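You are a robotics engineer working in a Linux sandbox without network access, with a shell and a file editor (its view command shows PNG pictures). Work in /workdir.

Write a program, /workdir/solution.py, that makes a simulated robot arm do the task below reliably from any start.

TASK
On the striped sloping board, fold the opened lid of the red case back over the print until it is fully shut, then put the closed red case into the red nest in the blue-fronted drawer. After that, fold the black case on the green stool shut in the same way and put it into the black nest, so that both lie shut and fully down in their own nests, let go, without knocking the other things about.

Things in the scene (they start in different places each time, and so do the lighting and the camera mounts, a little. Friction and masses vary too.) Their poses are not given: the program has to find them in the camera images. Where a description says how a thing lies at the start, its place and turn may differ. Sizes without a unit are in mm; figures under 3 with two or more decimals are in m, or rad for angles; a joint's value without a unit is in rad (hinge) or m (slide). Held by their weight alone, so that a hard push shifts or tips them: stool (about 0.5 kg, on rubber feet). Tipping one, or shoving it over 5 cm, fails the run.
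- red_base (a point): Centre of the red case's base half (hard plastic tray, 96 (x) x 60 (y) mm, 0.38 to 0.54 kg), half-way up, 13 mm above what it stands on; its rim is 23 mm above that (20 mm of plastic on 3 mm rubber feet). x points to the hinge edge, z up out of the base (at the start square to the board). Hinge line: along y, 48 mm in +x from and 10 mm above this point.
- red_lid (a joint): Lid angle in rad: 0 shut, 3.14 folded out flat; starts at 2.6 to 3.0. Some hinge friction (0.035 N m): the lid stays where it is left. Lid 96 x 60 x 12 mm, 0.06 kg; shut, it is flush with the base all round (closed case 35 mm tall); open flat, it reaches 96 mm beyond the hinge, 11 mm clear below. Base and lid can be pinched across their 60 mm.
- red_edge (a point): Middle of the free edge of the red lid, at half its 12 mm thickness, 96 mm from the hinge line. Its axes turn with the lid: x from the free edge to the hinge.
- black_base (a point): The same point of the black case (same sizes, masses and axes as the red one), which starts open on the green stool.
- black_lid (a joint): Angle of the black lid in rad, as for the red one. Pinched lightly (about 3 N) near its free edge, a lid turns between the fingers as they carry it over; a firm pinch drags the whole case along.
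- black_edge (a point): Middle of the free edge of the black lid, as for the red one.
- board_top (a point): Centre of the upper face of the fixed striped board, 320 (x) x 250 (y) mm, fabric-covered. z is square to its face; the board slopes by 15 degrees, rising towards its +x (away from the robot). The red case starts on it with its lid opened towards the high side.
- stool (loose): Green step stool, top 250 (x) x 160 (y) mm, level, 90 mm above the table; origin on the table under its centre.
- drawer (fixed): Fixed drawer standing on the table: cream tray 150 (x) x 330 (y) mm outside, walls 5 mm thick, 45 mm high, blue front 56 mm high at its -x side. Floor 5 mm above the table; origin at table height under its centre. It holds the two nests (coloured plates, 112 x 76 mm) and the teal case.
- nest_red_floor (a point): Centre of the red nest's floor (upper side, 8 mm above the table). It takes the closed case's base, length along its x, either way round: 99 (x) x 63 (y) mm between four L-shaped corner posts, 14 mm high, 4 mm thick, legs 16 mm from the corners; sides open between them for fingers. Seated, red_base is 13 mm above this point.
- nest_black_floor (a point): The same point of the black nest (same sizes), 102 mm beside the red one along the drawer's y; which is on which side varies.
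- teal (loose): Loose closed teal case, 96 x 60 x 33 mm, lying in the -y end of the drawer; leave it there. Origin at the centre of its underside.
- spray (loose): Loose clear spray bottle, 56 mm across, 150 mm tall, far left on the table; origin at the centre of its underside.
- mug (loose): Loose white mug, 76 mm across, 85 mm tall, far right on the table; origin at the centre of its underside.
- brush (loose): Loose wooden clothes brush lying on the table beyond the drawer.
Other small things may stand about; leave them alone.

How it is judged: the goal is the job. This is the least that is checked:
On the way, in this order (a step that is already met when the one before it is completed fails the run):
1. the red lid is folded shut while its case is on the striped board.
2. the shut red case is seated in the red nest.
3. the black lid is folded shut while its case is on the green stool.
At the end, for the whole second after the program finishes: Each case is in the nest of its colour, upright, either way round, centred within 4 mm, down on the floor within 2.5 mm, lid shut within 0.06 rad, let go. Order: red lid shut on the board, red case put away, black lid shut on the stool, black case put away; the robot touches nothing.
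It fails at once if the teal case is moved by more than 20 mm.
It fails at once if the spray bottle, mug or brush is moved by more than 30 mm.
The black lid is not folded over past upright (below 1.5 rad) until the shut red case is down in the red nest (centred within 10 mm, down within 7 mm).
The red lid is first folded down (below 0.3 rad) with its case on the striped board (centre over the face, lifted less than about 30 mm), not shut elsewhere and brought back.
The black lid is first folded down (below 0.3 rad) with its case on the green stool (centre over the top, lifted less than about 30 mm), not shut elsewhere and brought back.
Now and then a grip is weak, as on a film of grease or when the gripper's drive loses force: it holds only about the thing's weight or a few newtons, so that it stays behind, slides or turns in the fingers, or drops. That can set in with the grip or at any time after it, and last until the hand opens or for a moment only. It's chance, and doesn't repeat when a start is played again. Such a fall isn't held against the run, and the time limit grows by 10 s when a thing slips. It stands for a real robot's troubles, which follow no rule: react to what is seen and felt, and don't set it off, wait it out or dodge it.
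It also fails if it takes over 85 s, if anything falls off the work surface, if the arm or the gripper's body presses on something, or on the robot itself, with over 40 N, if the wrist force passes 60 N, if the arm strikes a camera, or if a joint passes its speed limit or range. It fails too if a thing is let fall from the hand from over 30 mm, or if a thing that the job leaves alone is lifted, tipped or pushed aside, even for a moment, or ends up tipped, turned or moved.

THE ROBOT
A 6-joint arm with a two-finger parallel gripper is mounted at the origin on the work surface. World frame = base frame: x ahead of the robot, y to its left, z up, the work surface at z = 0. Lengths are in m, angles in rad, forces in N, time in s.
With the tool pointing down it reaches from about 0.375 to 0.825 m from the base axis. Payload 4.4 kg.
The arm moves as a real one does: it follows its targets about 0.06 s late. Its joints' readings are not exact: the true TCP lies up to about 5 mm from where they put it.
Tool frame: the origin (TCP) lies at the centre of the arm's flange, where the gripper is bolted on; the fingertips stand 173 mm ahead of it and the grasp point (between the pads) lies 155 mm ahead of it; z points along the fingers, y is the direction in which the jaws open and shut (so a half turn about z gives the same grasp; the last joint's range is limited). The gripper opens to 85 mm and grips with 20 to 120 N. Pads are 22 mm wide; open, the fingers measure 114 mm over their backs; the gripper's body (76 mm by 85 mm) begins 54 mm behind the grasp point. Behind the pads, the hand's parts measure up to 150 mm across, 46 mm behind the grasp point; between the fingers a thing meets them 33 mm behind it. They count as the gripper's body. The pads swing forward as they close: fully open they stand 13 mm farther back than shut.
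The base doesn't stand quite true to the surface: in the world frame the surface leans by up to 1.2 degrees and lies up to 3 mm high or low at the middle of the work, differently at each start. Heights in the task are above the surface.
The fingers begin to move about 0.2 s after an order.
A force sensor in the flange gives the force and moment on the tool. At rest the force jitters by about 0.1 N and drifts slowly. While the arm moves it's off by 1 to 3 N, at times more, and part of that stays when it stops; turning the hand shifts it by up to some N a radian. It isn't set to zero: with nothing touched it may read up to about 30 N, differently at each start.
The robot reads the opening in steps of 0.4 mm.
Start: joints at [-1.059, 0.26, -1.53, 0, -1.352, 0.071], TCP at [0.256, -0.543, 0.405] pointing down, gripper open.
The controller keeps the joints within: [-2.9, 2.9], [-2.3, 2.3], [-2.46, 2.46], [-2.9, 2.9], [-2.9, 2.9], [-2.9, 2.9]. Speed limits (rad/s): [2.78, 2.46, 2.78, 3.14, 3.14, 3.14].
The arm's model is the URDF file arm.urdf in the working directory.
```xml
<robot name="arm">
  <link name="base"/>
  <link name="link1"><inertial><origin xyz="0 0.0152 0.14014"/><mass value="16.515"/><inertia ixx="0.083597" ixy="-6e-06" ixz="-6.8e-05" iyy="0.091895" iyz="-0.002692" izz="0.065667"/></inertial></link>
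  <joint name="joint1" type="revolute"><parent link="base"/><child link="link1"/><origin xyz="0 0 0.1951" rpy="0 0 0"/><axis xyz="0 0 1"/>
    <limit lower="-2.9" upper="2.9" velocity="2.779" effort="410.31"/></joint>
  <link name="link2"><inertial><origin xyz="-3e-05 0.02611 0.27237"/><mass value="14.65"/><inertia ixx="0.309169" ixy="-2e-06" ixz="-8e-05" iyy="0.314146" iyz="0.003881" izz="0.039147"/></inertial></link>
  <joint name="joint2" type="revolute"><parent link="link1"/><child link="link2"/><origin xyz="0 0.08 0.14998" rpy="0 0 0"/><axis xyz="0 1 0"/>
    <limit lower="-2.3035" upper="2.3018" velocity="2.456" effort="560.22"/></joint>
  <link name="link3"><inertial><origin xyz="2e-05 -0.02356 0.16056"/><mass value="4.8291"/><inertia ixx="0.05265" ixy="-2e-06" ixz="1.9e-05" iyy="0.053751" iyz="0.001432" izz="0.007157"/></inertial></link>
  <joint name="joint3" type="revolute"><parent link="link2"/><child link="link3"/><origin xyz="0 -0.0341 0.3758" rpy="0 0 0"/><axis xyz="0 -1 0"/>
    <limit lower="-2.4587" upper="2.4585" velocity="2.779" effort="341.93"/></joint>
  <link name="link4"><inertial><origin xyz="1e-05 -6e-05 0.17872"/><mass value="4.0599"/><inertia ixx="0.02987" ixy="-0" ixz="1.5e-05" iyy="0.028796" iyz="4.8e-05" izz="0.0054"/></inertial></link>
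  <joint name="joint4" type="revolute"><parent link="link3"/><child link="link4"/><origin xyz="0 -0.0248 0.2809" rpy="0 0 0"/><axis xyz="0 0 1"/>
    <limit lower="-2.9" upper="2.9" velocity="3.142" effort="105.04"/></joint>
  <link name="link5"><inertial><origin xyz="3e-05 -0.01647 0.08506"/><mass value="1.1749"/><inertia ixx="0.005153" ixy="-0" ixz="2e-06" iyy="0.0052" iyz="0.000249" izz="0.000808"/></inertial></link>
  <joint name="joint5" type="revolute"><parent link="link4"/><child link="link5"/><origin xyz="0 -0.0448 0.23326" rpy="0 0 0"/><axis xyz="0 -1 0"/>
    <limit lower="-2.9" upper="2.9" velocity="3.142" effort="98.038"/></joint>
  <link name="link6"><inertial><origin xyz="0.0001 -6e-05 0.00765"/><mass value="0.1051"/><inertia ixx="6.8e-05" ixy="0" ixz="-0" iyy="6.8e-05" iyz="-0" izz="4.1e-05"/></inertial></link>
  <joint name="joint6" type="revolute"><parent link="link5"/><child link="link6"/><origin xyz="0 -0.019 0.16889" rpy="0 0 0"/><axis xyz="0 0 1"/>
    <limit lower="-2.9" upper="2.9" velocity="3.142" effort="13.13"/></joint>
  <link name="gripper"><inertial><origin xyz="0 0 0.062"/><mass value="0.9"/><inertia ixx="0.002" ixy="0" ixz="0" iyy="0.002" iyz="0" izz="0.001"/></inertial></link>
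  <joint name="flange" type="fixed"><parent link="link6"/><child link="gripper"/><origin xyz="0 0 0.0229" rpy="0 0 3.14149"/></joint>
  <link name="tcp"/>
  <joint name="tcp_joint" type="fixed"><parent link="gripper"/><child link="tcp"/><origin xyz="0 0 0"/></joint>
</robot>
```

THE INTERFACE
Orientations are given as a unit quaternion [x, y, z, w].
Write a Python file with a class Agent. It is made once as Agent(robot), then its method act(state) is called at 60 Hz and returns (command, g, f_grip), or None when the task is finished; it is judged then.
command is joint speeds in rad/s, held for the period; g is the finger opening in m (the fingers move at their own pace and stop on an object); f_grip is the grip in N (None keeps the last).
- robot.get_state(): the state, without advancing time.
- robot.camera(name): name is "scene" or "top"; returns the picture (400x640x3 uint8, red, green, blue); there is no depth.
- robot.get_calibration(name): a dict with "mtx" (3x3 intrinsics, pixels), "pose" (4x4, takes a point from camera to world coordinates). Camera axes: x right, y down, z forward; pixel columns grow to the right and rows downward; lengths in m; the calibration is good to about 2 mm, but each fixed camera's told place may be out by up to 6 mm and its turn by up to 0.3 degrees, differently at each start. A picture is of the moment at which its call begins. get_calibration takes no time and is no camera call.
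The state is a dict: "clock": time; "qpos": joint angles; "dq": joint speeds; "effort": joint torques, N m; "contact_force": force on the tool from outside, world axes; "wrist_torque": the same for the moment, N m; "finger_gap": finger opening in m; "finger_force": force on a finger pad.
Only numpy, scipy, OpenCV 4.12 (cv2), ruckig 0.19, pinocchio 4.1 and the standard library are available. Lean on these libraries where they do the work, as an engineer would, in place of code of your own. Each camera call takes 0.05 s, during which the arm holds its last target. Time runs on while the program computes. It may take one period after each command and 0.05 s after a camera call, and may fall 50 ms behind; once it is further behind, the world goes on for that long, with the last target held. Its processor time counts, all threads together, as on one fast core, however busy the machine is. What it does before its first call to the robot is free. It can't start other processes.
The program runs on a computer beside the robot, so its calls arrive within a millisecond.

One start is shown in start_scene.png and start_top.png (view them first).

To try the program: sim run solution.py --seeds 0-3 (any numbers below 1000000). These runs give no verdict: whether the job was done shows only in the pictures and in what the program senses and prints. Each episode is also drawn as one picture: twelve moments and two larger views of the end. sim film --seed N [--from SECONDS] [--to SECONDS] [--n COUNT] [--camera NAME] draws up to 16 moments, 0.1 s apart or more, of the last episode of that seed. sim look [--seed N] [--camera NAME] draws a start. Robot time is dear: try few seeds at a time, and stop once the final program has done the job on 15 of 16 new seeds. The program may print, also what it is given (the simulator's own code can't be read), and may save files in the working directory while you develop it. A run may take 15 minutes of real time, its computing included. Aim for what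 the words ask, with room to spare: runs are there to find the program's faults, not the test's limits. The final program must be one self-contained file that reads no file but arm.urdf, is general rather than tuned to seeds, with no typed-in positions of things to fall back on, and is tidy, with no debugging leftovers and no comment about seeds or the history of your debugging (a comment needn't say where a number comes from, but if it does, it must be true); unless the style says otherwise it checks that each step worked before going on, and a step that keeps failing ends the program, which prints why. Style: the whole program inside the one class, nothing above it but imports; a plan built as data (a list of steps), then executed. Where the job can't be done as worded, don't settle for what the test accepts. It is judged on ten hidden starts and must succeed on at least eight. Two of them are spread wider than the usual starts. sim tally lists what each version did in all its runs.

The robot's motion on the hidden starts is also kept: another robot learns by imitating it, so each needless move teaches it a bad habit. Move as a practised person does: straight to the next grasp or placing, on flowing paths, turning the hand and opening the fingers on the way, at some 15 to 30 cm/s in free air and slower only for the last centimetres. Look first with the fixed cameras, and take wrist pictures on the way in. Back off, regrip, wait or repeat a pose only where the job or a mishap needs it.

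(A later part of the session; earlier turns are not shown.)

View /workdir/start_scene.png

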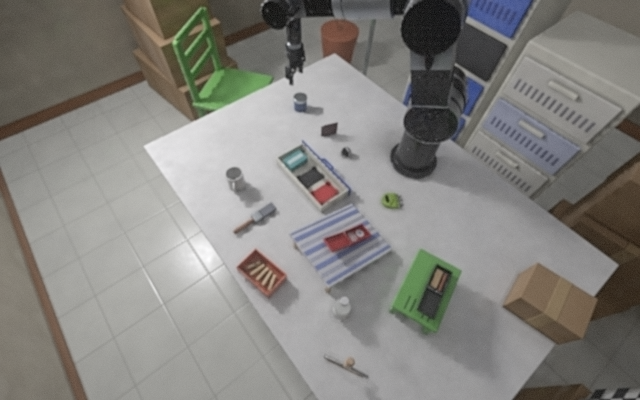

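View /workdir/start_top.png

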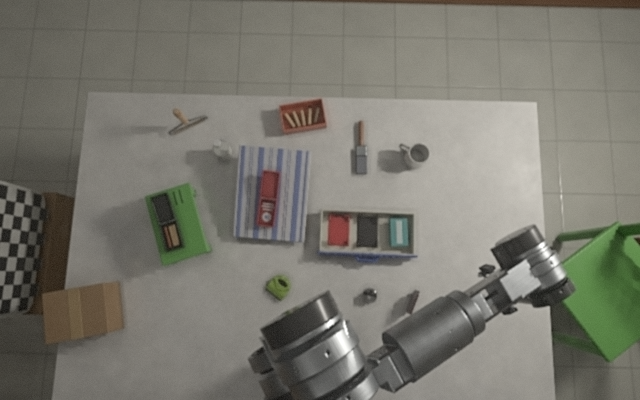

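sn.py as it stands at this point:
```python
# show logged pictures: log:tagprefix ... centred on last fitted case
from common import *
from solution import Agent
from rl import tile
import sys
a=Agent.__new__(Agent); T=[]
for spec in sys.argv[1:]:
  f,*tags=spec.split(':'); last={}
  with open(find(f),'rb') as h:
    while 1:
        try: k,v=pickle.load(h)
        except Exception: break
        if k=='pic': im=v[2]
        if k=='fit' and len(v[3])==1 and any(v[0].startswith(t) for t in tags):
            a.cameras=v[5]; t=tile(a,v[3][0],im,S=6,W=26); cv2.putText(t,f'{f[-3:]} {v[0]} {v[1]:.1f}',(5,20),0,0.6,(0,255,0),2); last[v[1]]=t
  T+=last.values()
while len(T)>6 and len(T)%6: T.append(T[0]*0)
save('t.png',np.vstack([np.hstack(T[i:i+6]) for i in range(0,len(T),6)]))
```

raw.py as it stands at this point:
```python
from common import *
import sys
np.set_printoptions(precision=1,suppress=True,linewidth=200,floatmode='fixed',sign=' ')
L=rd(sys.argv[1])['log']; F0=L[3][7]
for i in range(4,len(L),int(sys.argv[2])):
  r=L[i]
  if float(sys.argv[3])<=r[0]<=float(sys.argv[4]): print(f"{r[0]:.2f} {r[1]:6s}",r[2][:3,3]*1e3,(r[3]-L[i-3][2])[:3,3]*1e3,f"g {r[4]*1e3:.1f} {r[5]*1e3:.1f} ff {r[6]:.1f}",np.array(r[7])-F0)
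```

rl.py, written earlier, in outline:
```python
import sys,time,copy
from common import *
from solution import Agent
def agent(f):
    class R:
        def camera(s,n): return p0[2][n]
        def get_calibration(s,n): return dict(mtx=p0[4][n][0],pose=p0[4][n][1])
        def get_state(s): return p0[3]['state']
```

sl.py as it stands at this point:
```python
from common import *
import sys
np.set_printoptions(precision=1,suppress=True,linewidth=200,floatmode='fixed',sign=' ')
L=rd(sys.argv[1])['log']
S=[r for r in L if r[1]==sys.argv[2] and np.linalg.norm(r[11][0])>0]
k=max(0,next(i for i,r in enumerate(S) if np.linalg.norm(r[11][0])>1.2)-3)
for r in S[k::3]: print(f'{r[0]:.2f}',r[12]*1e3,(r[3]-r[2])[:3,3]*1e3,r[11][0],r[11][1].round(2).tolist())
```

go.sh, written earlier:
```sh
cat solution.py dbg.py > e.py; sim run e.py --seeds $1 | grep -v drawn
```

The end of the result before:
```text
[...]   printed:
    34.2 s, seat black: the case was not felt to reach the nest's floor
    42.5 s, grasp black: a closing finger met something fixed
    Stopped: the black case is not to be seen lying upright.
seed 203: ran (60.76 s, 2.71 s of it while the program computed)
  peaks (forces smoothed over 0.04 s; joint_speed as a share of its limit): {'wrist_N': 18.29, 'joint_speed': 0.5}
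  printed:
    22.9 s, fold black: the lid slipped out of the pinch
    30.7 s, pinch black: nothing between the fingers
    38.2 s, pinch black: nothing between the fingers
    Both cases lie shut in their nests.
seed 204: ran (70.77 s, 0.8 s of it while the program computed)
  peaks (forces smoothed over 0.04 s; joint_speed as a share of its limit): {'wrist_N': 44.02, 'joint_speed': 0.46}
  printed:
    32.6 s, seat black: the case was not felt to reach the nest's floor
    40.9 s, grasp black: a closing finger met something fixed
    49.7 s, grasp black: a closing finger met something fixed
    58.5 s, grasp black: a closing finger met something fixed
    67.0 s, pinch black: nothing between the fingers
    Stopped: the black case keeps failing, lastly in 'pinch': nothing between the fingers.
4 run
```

```bash
cd /workdir && sim film --seed 203 --from 20.5 --to 24 --n 8 --camera scene;  sim film --seed 202 --from 29 --to 37 --n 8 --camera scene; sim film --seed 204 --from 28 --to 36 --n 8 --camera scene; sh go.sh 202-204
```

```text
picture: /workdir/pics/part_3_203.png
picture: /workdir/pics/part_4_202.png
picture: /workdir/pics/part_5_204.png
seed 202: ran (67.64 s, 0.59 s of it while the program computed)
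  peaks (forces smoothed over 0.04 s; joint_speed as a share of its limit): {'wrist_N': 53.78, 'joint_speed': 0.45}
  printed:
    logs/1799223876975139209.pkl
      [5.1-8.2] foldr pk 10 lean 0.54/0.98 offset [0. 0. 0.] ff [3.  5.2 7.4] -> None
      [8.2-10.0] pressr pk 16 rise 1.0 -> None
      [10.0-11.0] graspr pk 5 seen 0.95 lid -0.045 held [ 5.7  0.4 21.2] -> None
      [11.0-13.1] carryr pk 20 seen 0.72 lid 0.000 held [ 7.8  1.9 20.7] -> None
      [13.1-17.0] seatr pk 32 end [-3.4 -2.3 -0.7] -> None
      [21.0-21.0] checkr pk 1 seen 0.99 lid 0.020 in nest [-1.1 -0.7 -2.4] tilt [-0.  0.] -> None
      [21.7-23.9] foldb pk 7 lean 0.00/0.00 offset [0. 0. 0.] ff [2.4 2.9 5.4] -> None
      [23.9-25.6] pressb pk 29 rise 3.8 -> None
      [25.6-26.6] graspb pk 9 seen 0.77 lid -0.031 held [ 0.1  1.4 22. ] -> None
      [26.6-30.1] carryb pk 18 seen 0.88 lid 0.000 held [-8.3  1.  22. ] -> None
      [30.1-33.8] seatb pk 17 end [-8.1 -6.4  8.1] -> the case was not felt to reach the nest's floor
    33.8 s, seat black: the case was not felt to reach the nest's floor
      [33.8-36.2] take_stockb pk 3 seen 0.64 lid -0.093 in nest [-6.8 -7.6  6.8] tilt [-0.  0.] -> None
      [36.2-39.3] pressb pk 13 rise -70.6 -> None
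      [39.3-42.0] pinchb pk 14 seen 0.64 lid 0.000 held [ 0.1  3.4 22. ] -> None
      [42.0-43.0] carryb pk 21 seen 0.78 lid 0.000 held [-3.   1.3 22.2] -> None
      [43.0-51.6] seatb pk 55 end [-6.2 -8.1  9.9] -> the case was not felt to reach the nest's floor
    51.6 s, seat black: the case was not felt to reach the nest's floor
      [51.6-54.0] take_stockb pk 3 seen 0.64 lid -0.136 in nest [-7.5 -7.4  4.9] tilt [-0.  0.] -> None
      [54.0-57.4] pressb pk 13 rise -78.8 -> None
      [57.4-60.4] pinchb pk 13 seen 0.64 lid 0.000 held [ 0.3  1.7 22. ] -> None
      [60.4-61.5] carryb pk 7 seen 0.92 lid 0.000 held [17.1  3.3 21.9] -> None
      [61.5-65.2] seatb pk 14 end [-5.6 -4.5  1.7] -> None
      [66.2-66.2] checkb pk 2 seen 0.88 lid -0.006 in nest [ 2.2 -0.4 -0.7] tilt [-0.  0.] -> None
    Both cases lie shut in their nests.
seed 203: ran (57.6 s, 4.27 s of it while the program computed)
  peaks (forces smoothed over 0.04 s; joint_speed as a share of its limit): {'wrist_N': 18.04, 'joint_speed': 0.5}
  printed:
    logs/1799223877098827291.pkl
      [5.4-8.9] foldr pk 12 lean 0.50/1.10 offset [-0.5 -4.6  0.1] ff [3.2 3.6 5.8] -> None
      [8.9-10.6] pressr pk 16 rise 3.1 -> None
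      [10.6-11.7] graspr pk 4 seen 0.89 lid -0.030 held [ 5.9 -3.5 21.2] -> None
      [11.7-13.6] carryr pk 26 seen 0.84 lid 0.000 held [10.2 -2.8 20.2] -> None
      [13.6-17.1] seatr pk 27 end [-1.8 -1.1  2.8] -> None
      [20.3-20.3] checkr pk 4 seen 1.00 lid -0.001 in nest [ 0.2  1.  -0.3] tilt [0. 0.] -> None
      [21.1-22.9] foldb pk 7 lean 0.00/0.00 offset [ 0.2 -4.4  0.1] ff [0.  2.3 7. ] -> the lid slipped out of the pinch
    22.9 s, fold black: the lid slipped out of the pinch
      [22.9-25.1] take_stockb pk 5 seen 0.51 lid 3.156 in nest [-28.8 582.3  82. ] tilt [0. 0.] -> None
      [29.6-29.6] checkr pk 0 seen 1.00 lid -0.001 in nest [ 0.2  1.  -0.3] tilt [0. 0.] -> None
      [29.6-30.9] pinchb pk 4  -> nothing between the fingers
    30.9 s, pinch black: nothing between the fingers
      [30.9-32.9] take_stockb pk 6 seen 0.49 lid 2.812 in nest [-28.  582.2  83. ] tilt [0. 0.] -> None
      [37.4-37.4] checkr pk 0 seen 1.00 lid -0.001 in nest [ 0.2  1.  -0.3] tilt [0. 0.] -> None
      [37.4-38.8] pinchb pk 4  -> nothing between the fingers
    38.8 s, pinch black: nothing between the fingers
      [38.8-40.6] take_stockb pk 5 seen 0.48 lid 3.008 in nest [-28.1 582.7  82.8] tilt [0. 0.] -> None
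      [44.9-44.9] checkr pk 0 seen 1.00 lid -0.001 in nest [ 0.2  1.  -0.3] tilt [0. 0.] -> None
      [44.9-46.2] pinchb pk 4  -> nothing between the fingers
    46.2 s, pinch black: nothing between the fingers
      [46.2-48.1] take_stockb pk 5 seen 0.55 lid 2.963 in nest [-28.1 581.8  83. ] tilt [0. 0.] -> None
      [52.3-52.3] checkr pk 0 seen 1.00 lid -0.001 in nest [ 0.2  1.  -0.3] tilt [0. 0.] -> None
      [52.3-53.7] pinchb pk 4  -> nothing between the fingers
    53.7 s, pinch black: nothing between the fingers
      [53.7-55.6] take_stockb pk 5 seen 0.52 lid 3.116 in nest [-28.4 582.5  82.9] tilt [0. 0.] -> None
    Stopped: the black case keeps failing, lastly in 'pinch': nothing between the fingers.
seed 204: ran (35.57 s, 0.42 s of it while the program computed)
  peaks (forces smoothed over 0.04 s; joint_speed as a share of its limit): {'wrist_N': 20.14, 'joint_speed': 0.46}
  printed:
    logs/1799223877171995964.pkl
      [4.6-7.8] foldr pk 10 lean 0.83/1.10 offset [0. 0. 0.] ff [3.  3.6 5. ] -> None
      [7.8-9.6] pressr pk 18 rise 1.4 -> None
      [9.6-10.6] graspr pk 22 seen 0.90 lid -0.031 held [ 5.7  1.6 21.2] -> None
      [10.6-12.3] carryr pk 23 seen 0.94 lid 0.000 held [ 8.1  1.7 20.4] -> None
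      [12.3-15.7] seatr pk 14 end [-1.4 -0.5  1.7] -> None
      [19.9-19.9] checkr pk 1 seen 0.94 lid 0.019 in nest [-0.2  0.4 -1.6] tilt [-0. -0.] -> None
      [20.6-23.1] foldb pk 9 lean 0.00/0.00 offset [ 0.2 -0.7 -0. ] ff [3.2 5.1 8.3] -> None
      [23.1-24.6] pressb pk 23 rise 5.8 -> None
      [24.6-25.6] graspb pk 7 seen 0.78 lid -0.048 held [ 0.1 -0.6 22. ] -> None
      [25.6-29.1] carryb pk 23 seen 0.68 lid 0.000 held [-3.1 -0.1 21.9] -> None
      [29.1-33.1] seatb pk 19 end [-6.3  0.6  1.7] -> None
      [34.1-34.2] checkb pk 1 seen 0.94 lid 0.055 in nest [0.7 0.2 0.5] tilt [-0. -0.] -> None
    Both cases lie shut in their nests.
3 run
```

```bash
cd /workdir && python sn.py 139209:graspb:carryb 995964:graspb:carryb; cp t.png t2.png; python raw.py 827291 4 20.9 23; cat > sv.py <<'E'
from rl import *
T=[]
for f in sys.argv[1:]:
    a,o=agent(f)
    for p in o['pic'][:1]+[p for p in o['pic'] if p[0]=='take_stockb'][:1]:
        T.append(tile(a,a.starts['black'],p[2],5,40))
    T.append(tile(a,a.drawer,o['pic'][0][2],4,50))
save('t.png',np.hstack(T))
E
python sv.py 827291 139209
```

View /workdir/t2.png

View /workdir/t.png

```text
20.91 pinchb [ 498.1  262.6  119.2] [ 0.4  0.0  0.4] g 59.9 68.5 ff 0.0 [ 2.6  2.1  0.6]
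20.98 pinchb [ 498.1  262.6  119.2] [ 0.4  0.1  0.4] g 59.9 64.6 ff 0.0 [ 2.7  2.2  0.4]
21.04 pinchb [ 498.8  262.8  119.2] [ 0.4  0.1  0.4] g 59.9 60.4 ff 0.6 [ 4.0  1.6  0.5]
21.11 foldb  [ 498.8  262.9  119.4] [-0.5 -0.2 -0.2] g 59.9 60.0 ff 7.0 [ 5.6  2.6  0.9]
21.18 foldb  [ 498.8  263.1  120.4] [-0.4 -0.2 -0.5] g 59.9 60.0 ff 6.9 [ 4.0  1.9 -0.1]
21.24 foldb  [ 498.6  263.6  122.9] [-0.2 -0.3 -0.7] g 59.9 60.0 ff 6.6 [ 3.9 -0.2 -0.6]
21.31 foldb  [ 498.2  264.6  127.2] [ 0.1  0.1 -0.9] g 59.9 60.0 ff 6.1 [ 3.8 -0.1 -1.5]
21.38 foldb  [ 497.6  266.4  133.1] [ 0.4  0.5 -0.9] g 59.9 60.0 ff 5.4 [ 4.0 -0.1 -1.6]
21.44 foldb  [ 496.8  269.0  139.7] [ 0.5  0.6 -0.9] g 59.9 60.0 ff 5.0 [ 4.1 -0.3 -1.3]
21.51 foldb  [ 495.7  272.1  146.2] [ 0.6  0.4 -0.7] g 59.9 60.0 ff 4.5 [ 4.3 -0.3 -1.0]
21.57 foldb  [ 494.5  275.8  152.5] [ 0.8  0.2 -0.4] g 59.9 60.0 ff 4.2 [ 4.5 -0.7 -0.4]
21.64 foldb  [ 493.1  279.9  158.3] [ 0.8 -0.2 -0.3] g 59.9 60.0 ff 3.8 [ 4.6 -1.0 -0.4]
21.71 foldb  [ 491.6  284.5  163.8] [ 0.8 -0.5 -0.4] g 59.9 60.0 ff 3.5 [ 5.0 -1.1  1.2]
21.77 foldb  [ 489.9  289.6  168.9] [ 0.8 -0.8 -0.5] g 59.9 60.0 ff 3.0 [ 5.3 -1.1  1.6]
21.84 foldb  [ 488.1  295.0  173.5] [ 0.8 -1.0 -0.6] g 59.9 60.0 ff 2.7 [ 5.3 -2.0  2.1]
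21.91 foldb  [ 486.2  300.7  177.6] [ 0.9 -1.1 -0.6] g 59.9 60.0 ff 2.5 [ 5.5 -0.9  2.4]
21.98 foldb  [ 484.3  306.6  181.1] [ 0.8 -1.2 -0.5] g 59.9 60.0 ff 2.2 [ 4.9 -0.9  2.6]
22.04 foldb  [ 482.6  311.9  183.7] [ 0.8 -1.1 -0.1] g 59.9 60.0 ff 2.0 [ 4.3  0.4  2.2]
22.11 foldb  [ 481.0  316.7  185.4] [ 0.8 -0.7  0.6] g 59.9 60.0 ff 1.9 [ 3.4  0.4  1.7]
22.18 foldb  [ 479.1  322.4  186.7] [ 0.7 -0.8  1.0] g 59.9 60.0 ff 1.7 [ 4.4 -0.2  2.7]
22.24 foldb  [ 476.9  328.9  187.7] [ 0.8 -1.2  1.0] g 59.9 60.0 ff 1.6 [ 4.0  0.1  2.9]
22.31 foldb  [ 474.8  335.4  188.1] [ 0.8 -1.2  0.9] g 59.8 60.0 ff 1.5 [ 3.5  0.4  2.8]
22.38 foldb  [ 472.7  341.8  188.0] [ 0.8 -1.1  0.7] g 59.8 60.0 ff 1.3 [ 4.1  0.4  3.1]
22.44 foldb  [ 470.6  348.2  187.3] [ 0.7 -1.1  0.5] g 59.8 60.0 ff 1.1 [ 4.1  0.9  2.3]
22.51 foldb  [ 468.4  354.6  186.1] [ 0.6 -1.3  0.4] g 59.8 60.0 ff 0.4 [ 4.2  1.2  0.7]
22.57 foldb  [ 466.3  361.0  184.3] [ 0.2 -1.6  0.5] g 59.8 60.0 ff 0.0 [ 3.4  2.3  0.3]
22.64 foldb  [ 464.3  367.3  181.9] [ 0.3 -1.4  0.7] g 59.8 60.0 ff 0.0 [ 3.0  2.3  0.7]
22.71 foldb  [ 462.3  373.4  178.9] [ 0.5 -1.3  1.1] g 59.8 60.0 ff 0.0 [ 3.3  2.2  0.2]
22.77 foldb  [ 460.3  379.5  175.7] [ 0.5 -1.2  1.3] g 59.8 60.0 ff 0.0 [ 2.8  1.9  0.8]
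22.84 foldb  [ 458.3  385.5  172.1] [ 0.5 -1.2  1.4] g 59.7 59.6 ff 0.0 [ 2.8  2.0  0.4]
22.91 take_stockb [ 458.3  385.5  172.3] [ 0.1 -0.4  0.8] g 59.7 59.6 ff 0.0 [ 2.4  3.8 -0.3]
22.98 take_stockb [ 458.3  385.5  174.0] [-0.9  0.5 -1.2] g 59.7 59.6 ff 0.0 [ 2.9  2.4 -0.2]
```

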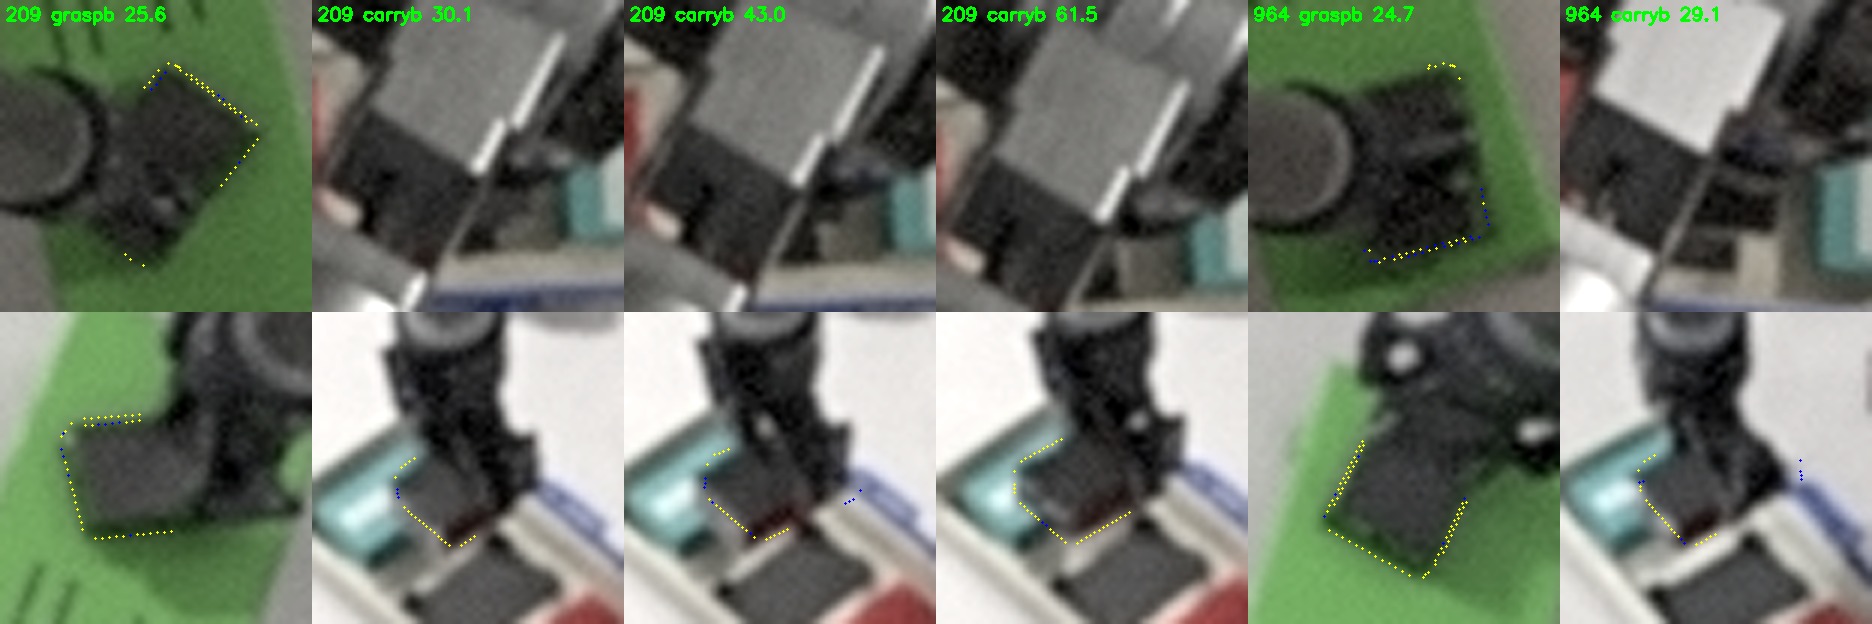

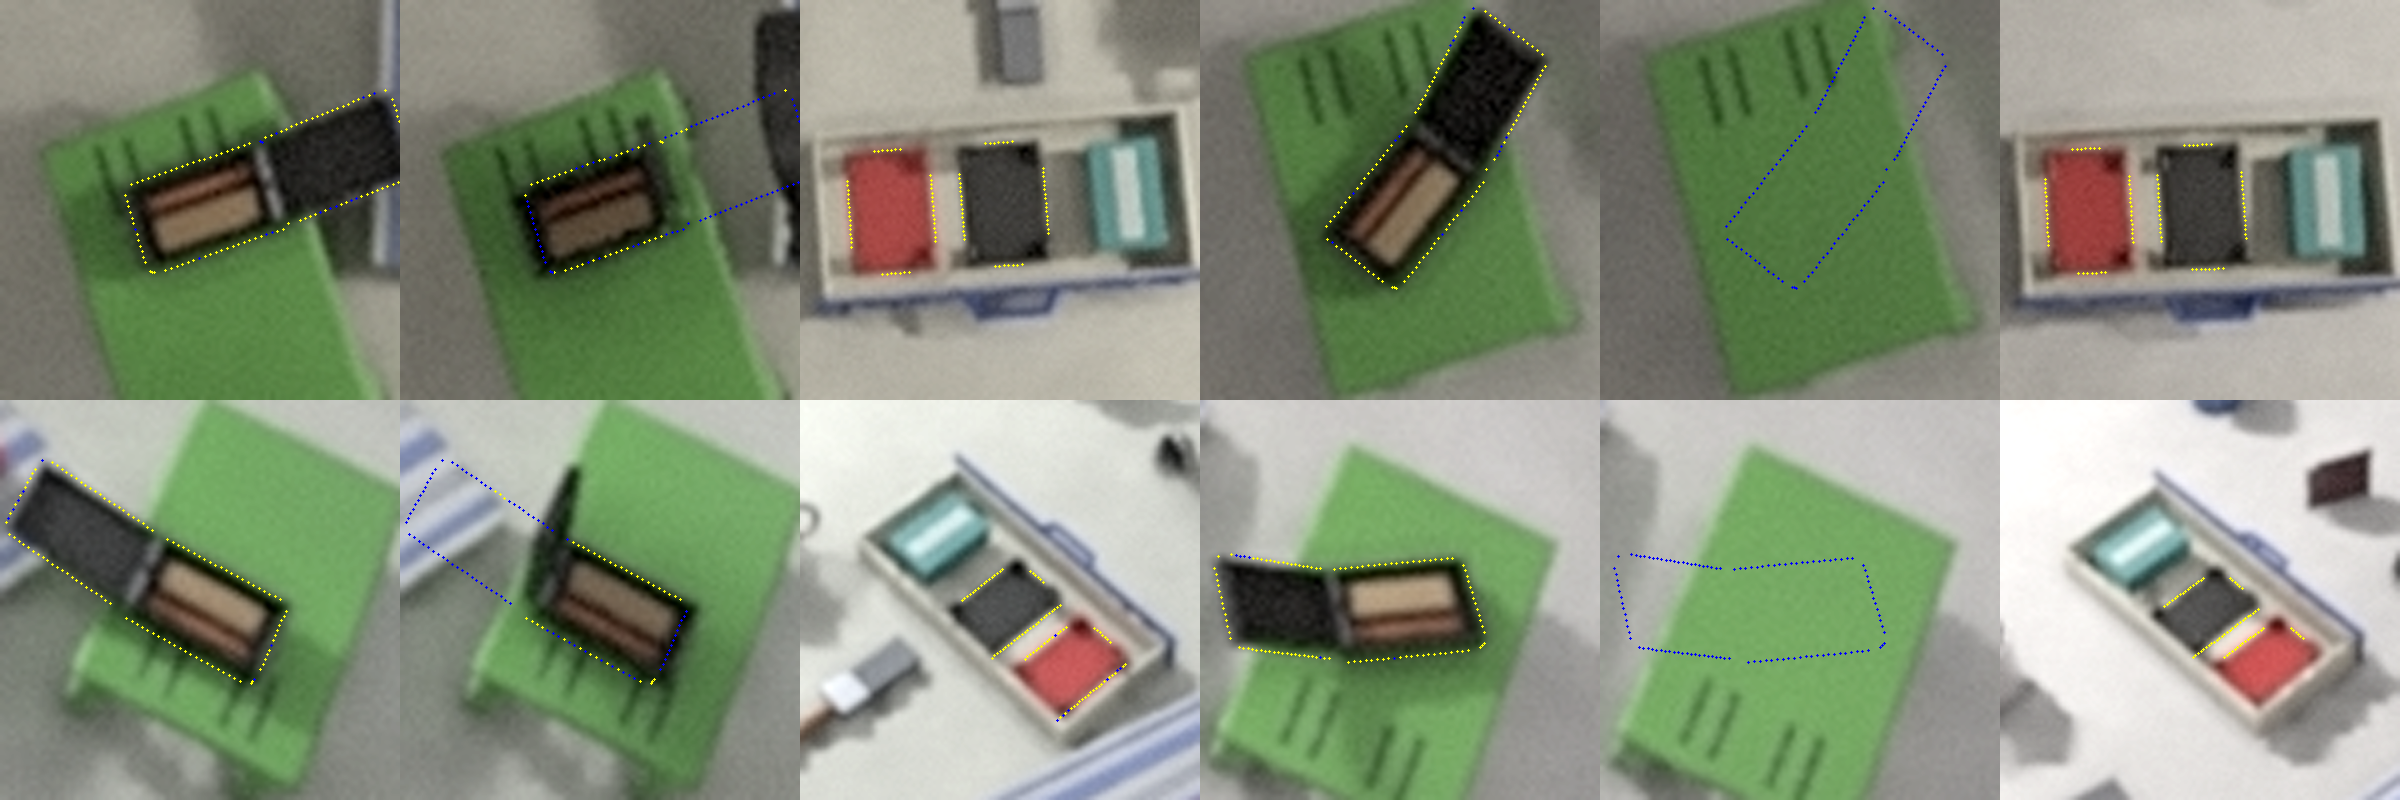

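```bash
cd /workdir && python sl.py 139209 seatb | awk '$1<34 || ($1>44.5 && $1<52)' | awk 'NR%3==0'; cat > z2.py <<'E'
from rl import *
T=[]
for f in sys.argv[1:]:
    f,tag=f.split(':'); o=rd(f); a=Agent.__new__(Agent)
    p=[p for p in o['pic'] if p[0]==tag][0]; fit=[x for x in o['fit'] if x[0]==tag][0]; a.cameras=fit[5]; th=fit[3][0]
    c=a.project('scene',a.apply(th['pose'],[0,0,0.02])).astype(int); W=24; S=10
    im=cv2.resize(p[2]['scene'][c[1]-W:c[1]+W,c[0]-W:c[0]+W],None,fx=S,fy=S,interpolation=cv2.INTER_CUBIC)*2.0
    i2=im.copy()
    for b in a.corners(th):
        q=(a.project('scene',b)-c+W+.5)*S-.5
        for i in range(8):
            for k in(1,2,4):
                if i&k==0: cv2.line(i2,tuple(q[i].astype(int)),tuple(q[i|k].astype(int)),(255,255,0),1)
    T.append(np.vstack([im,i2]))
save('t.png',np.hstack(T))
E
python z2.py 139209:carryb 995964:carryb 784062:carryr 139209:carryr
```

View /workdir/t.png

```text
32.08 [  0.9   0.9  11.5] [ 0.9  0.5  0.7] [ 1.9  4.4  7.9] [0.71, -0.65, 0.21]
32.23 [-0.2 -0.3 12.1] [ 1.1  0.6 -0.0] [ 3.2  4.0  8.0] [0.6, -0.92, 0.21]
32.38 [-1.3 -1.5 11.7] [ 0.4  0.8  1.2] [ 0.5  0.6  0.2] [-0.01, -0.02, 0.03]
32.53 [-2.4 -2.6 10.4] [ 0.4  0.6  2.5] [-0.4  0.4 -0.5] [0.01, 0.02, -0.01]
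32.68 [-3.3 -3.8  8.7] [ 1.5 -0.2  3.5] [ 0.4  1.8  2.9] [0.28, -0.16, 0.09]
32.83 [-4.3 -5.0  9.4] [ 1.8  0.3  2.1] [  5.3   7.1  15.4] [1.04, -1.18, 0.14]
32.98 [-5.4 -6.1 10.1] [ 1.8  0.2  1.3] [ 0.5  1.4  5.7] [0.07, 0.22, 0.0]
33.13 [-6.5 -7.3 10.1] [ 0.9  0.7  1.6] [ 3.4  5.9  4.5] [0.99, -0.47, 0.13]
33.28 [-7.6 -6.8  9.4] [ 1.7 -0.3  2.4] [ 4.3  8.8  0.9] [1.62, -0.57, 0.21]
33.43 [-8.1 -6.4  8.1] [ 2.2 -0.8  3.0] [  2.5   9.6  12.0] [1.58, -0.28, 0.21]
33.58 [-8.1 -6.4  8.1] [ 2.2 -0.7  3.0] [ 2.4  9.6  7.6] [1.61, -0.28, 0.23]
33.73 [-8.1 -6.4  8.1] [ 2.5 -1.0  3.7] [ 0.2  0.5  5.0] [0.03, -0.04, -0.01]
44.65 [  5.1   6.9  16.4] [ 1.2 -1.5  2.7] [-4.9 -1.5 -0.5] [-0.46, 0.95, -0.09]
44.80 [  5.1   7.2  14.9] [ 1.0 -2.2  3.1] [-0.7  3.7  0.7] [0.37, 0.06, 0.09]
44.95 [  5.1   7.8  13.1] [ 0.9 -2.7  3.5] [-1.4  2.3  2.5] [0.12, 0.05, 0.01]
45.10 [  4.7   8.2  11.7] [ 1.1 -3.1  3.6] [-0.8  1.3  2.3] [-0.07, 0.02, -0.03]
45.25 [  3.7   8.4  11.1] [ 1.9 -3.4  3.2] [ 6.2  5.6  5.9] [0.72, -1.51, 0.2]
45.40 [  4.2   9.0  10.5] [ 1.0 -4.0  3.3] [ 4.9  2.7 -1.7] [0.12, -0.78, 0.04]
45.55 [ 4.6  9.4  8.9] [ 0.7 -4.2  3.8] [-1.6  0.6  3.3] [-0.26, 0.03, -0.01]
45.70 [ 4.5  9.4  8.5] [ 0.7 -4.1  2.9] [ 0.8 -0.1 13.4] [-0.49, -0.48, -0.02]
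45.85 [ 4.5  9.4  9.2] [ 0.7 -4.1  2.2] [ 0.3 -0.1 11.0] [-0.46, -0.4, -0.02]
46.00 [ 4.5  9.5  9.2] [ 0.7 -4.1  2.6] [-0.5  0.8  0.7] [-0.28, 0.07, -0.0]
46.15 [ 3.8  8.8  8.7] [ 1.4 -3.5  2.8] [ 2.2 -0.2  6.2] [-0.44, -0.57, -0.06]
46.30 [ 2.7  7.6  8.9] [ 1.5 -2.7  2.2] [ 10.3   9.9  12.0] [1.41, -1.77, 0.19]
46.45 [ 2.2  6.7  8.2] [ 0.7 -2.7  2.5] [ 10.4   6.4   1.2] [0.78, -0.98, 0.12]
46.60 [ 2.7  7.2  8.4] [ 0.3 -3.3  1.6] [  8.7   5.3  25.2] [0.57, -0.48, 0.12]
46.75 [ 3.3  7.7  9.1] [-0.1 -3.7  1.0] [  5.6   0.2  14.5] [-0.52, 0.13, 0.2]
46.90 [ 3.8  7.2  9.2] [-0.6 -3.1  1.2] [ 0.6 -4.2 -0.6] [-1.38, 1.1, 0.14]
47.05 [ 3.9  6.5  9.4] [-0.8 -2.4  0.8] [ 1.9 -4.8 12.5] [-1.5, 0.78, 0.18]
47.20 [ 3.8  5.2  9.6] [-0.9 -1.4  0.8] [ 11.3   8.8   8.4] [1.16, -0.99, 0.15]
47.35 [ 4.3  5.5  9.6] [-1.2 -1.9  0.5] [  5.0  12.3  21.2] [1.98, 0.14, 0.1]
47.50 [  4.8   5.9  10.3] [-1.6 -2.0 -0.1] [ 1.1 -1.7 14.6] [-0.79, 0.83, 0.08]
47.65 [  4.8   5.5  10.5] [-1.6 -1.6 -0.0] [-0.9 -2.7  0.5] [-1.05, 1.28, 0.08]
47.80 [  4.8   5.5  10.1] [-1.6 -1.6  0.2] [-0.5 -3.0  8.2] [-1.11, 1.1, 0.07]
47.95 [  3.8   4.3  10.9] [-0.8 -0.4 -0.6] [  6.0   2.7  12.0] [-0.01, -0.06, 0.11]
48.10 [  2.9   3.1  10.5] [-0.2  0.5 -0.3] [ 15.0  15.0  12.8] [2.41, -1.66, -0.0]
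48.25 [ 3.5  1.9  9.8] [-0.8  1.2  0.2] [ 14.8  21.1  23.4] [3.77, -1.49, -0.15]
48.40 [  4.0   2.3  10.4] [-1.2  0.6 -0.6] [ 10.2  13.9  23.9] [2.23, -0.5, -0.02]
48.55 [  4.5   2.8  10.9] [-1.8  0.1 -0.9] [  9.0   9.7  14.2] [1.41, -0.41, 0.03]
48.70 [  4.9   3.3  11.2] [-2.0 -0.2 -1.1] [  2.4   1.0  12.5] [-0.35, 0.76, 0.09]
48.85 [  3.8   3.3  11.4] [-1.0 -0.1 -1.0] [ 2.7 -0.8  1.1] [-0.75, 0.65, 0.18]
49.00 [  4.4   2.2  10.9] [-1.7  1.0 -0.6] [ 8.4  2.1  8.9] [-0.17, -0.43, 0.16]
49.15 [  4.6   2.3  11.1] [-1.6  0.3 -1.2] [-2.2 17.6 22.7] [3.05, 1.7, 0.04]
49.30 [  5.1   2.9  11.8] [-2.2  0.0 -1.9] [  4.0   5.3  18.1] [0.56, 0.56, -0.0]
49.45 [  5.4   3.0  12.4] [-2.4  0.1 -2.3] [ 1.8 -1.0  4.1] [-0.84, 0.95, 0.2]
49.60 [  5.6   3.0  11.9] [-2.6  0.2 -1.6] [ 2.2 -0.8  3.7] [-0.76, 0.85, 0.23]
49.75 [  4.5   2.3  10.9] [-1.8  0.6 -0.7] [ 7.7  8.3  7.8] [1.1, -0.21, 0.11]
49.90 [  3.5   1.2  10.8] [-0.9  1.5 -0.9] [ 14.4  15.0  26.0] [2.39, -1.31, 0.06]
50.05 [ 2.4 -0.0 11.3] [-0.2  2.2 -1.4] [ 19.8  20.5  28.5] [3.5, -2.33, -0.15]
50.20 [ 1.3 -1.2 11.0] [-0.1  2.1 -1.0] [ 17.2  18.0  23.1] [2.97, -1.94, -0.13]
50.35 [ 0.3 -2.4 10.4] [-0.1  2.0 -0.3] [ 18.8  19.6  23.7] [3.25, -2.23, -0.12]
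50.50 [-0.8 -3.5 10.5] [ 0.1  2.1 -0.6] [ 20.4  23.3  31.3] [4.07, -2.39, -0.22]
50.65 [-1.9 -4.7 11.2] [ 0.3  2.1 -1.3] [ 21.3  22.2  31.6] [3.84, -2.69, -0.19]
50.80 [-2.9 -5.9 11.0] [ 0.3  1.8 -0.9] [ 17.3  18.1  22.5] [3.09, -2.01, -0.14]
50.95 [-4.0 -7.0 10.1] [ 0.3  1.7 -0.1] [ 19.1  18.1  24.2] [3.05, -2.32, -0.13]
51.10 [-5.1 -8.1 10.4] [ 0.6  1.9 -0.4] [ 26.1  22.3  32.0] [3.87, -3.48, -0.15]
51.25 [-6.2 -8.1  9.9] [ 1.3  1.5  0.1] [ 28.6  25.0  32.8] [4.38, -3.95, -0.14]
51.40 [-6.2 -8.1  9.9] [ 1.1  1.0  0.0] [ 21.3  23.0  15.3] [4.02, -2.73, -0.04]
51.55 [-6.2 -8.1  9.9] [ 0.5  0.5 -0.1] [ 4.9  3.0 -8.0] [0.17, -0.08, 0.08]
```

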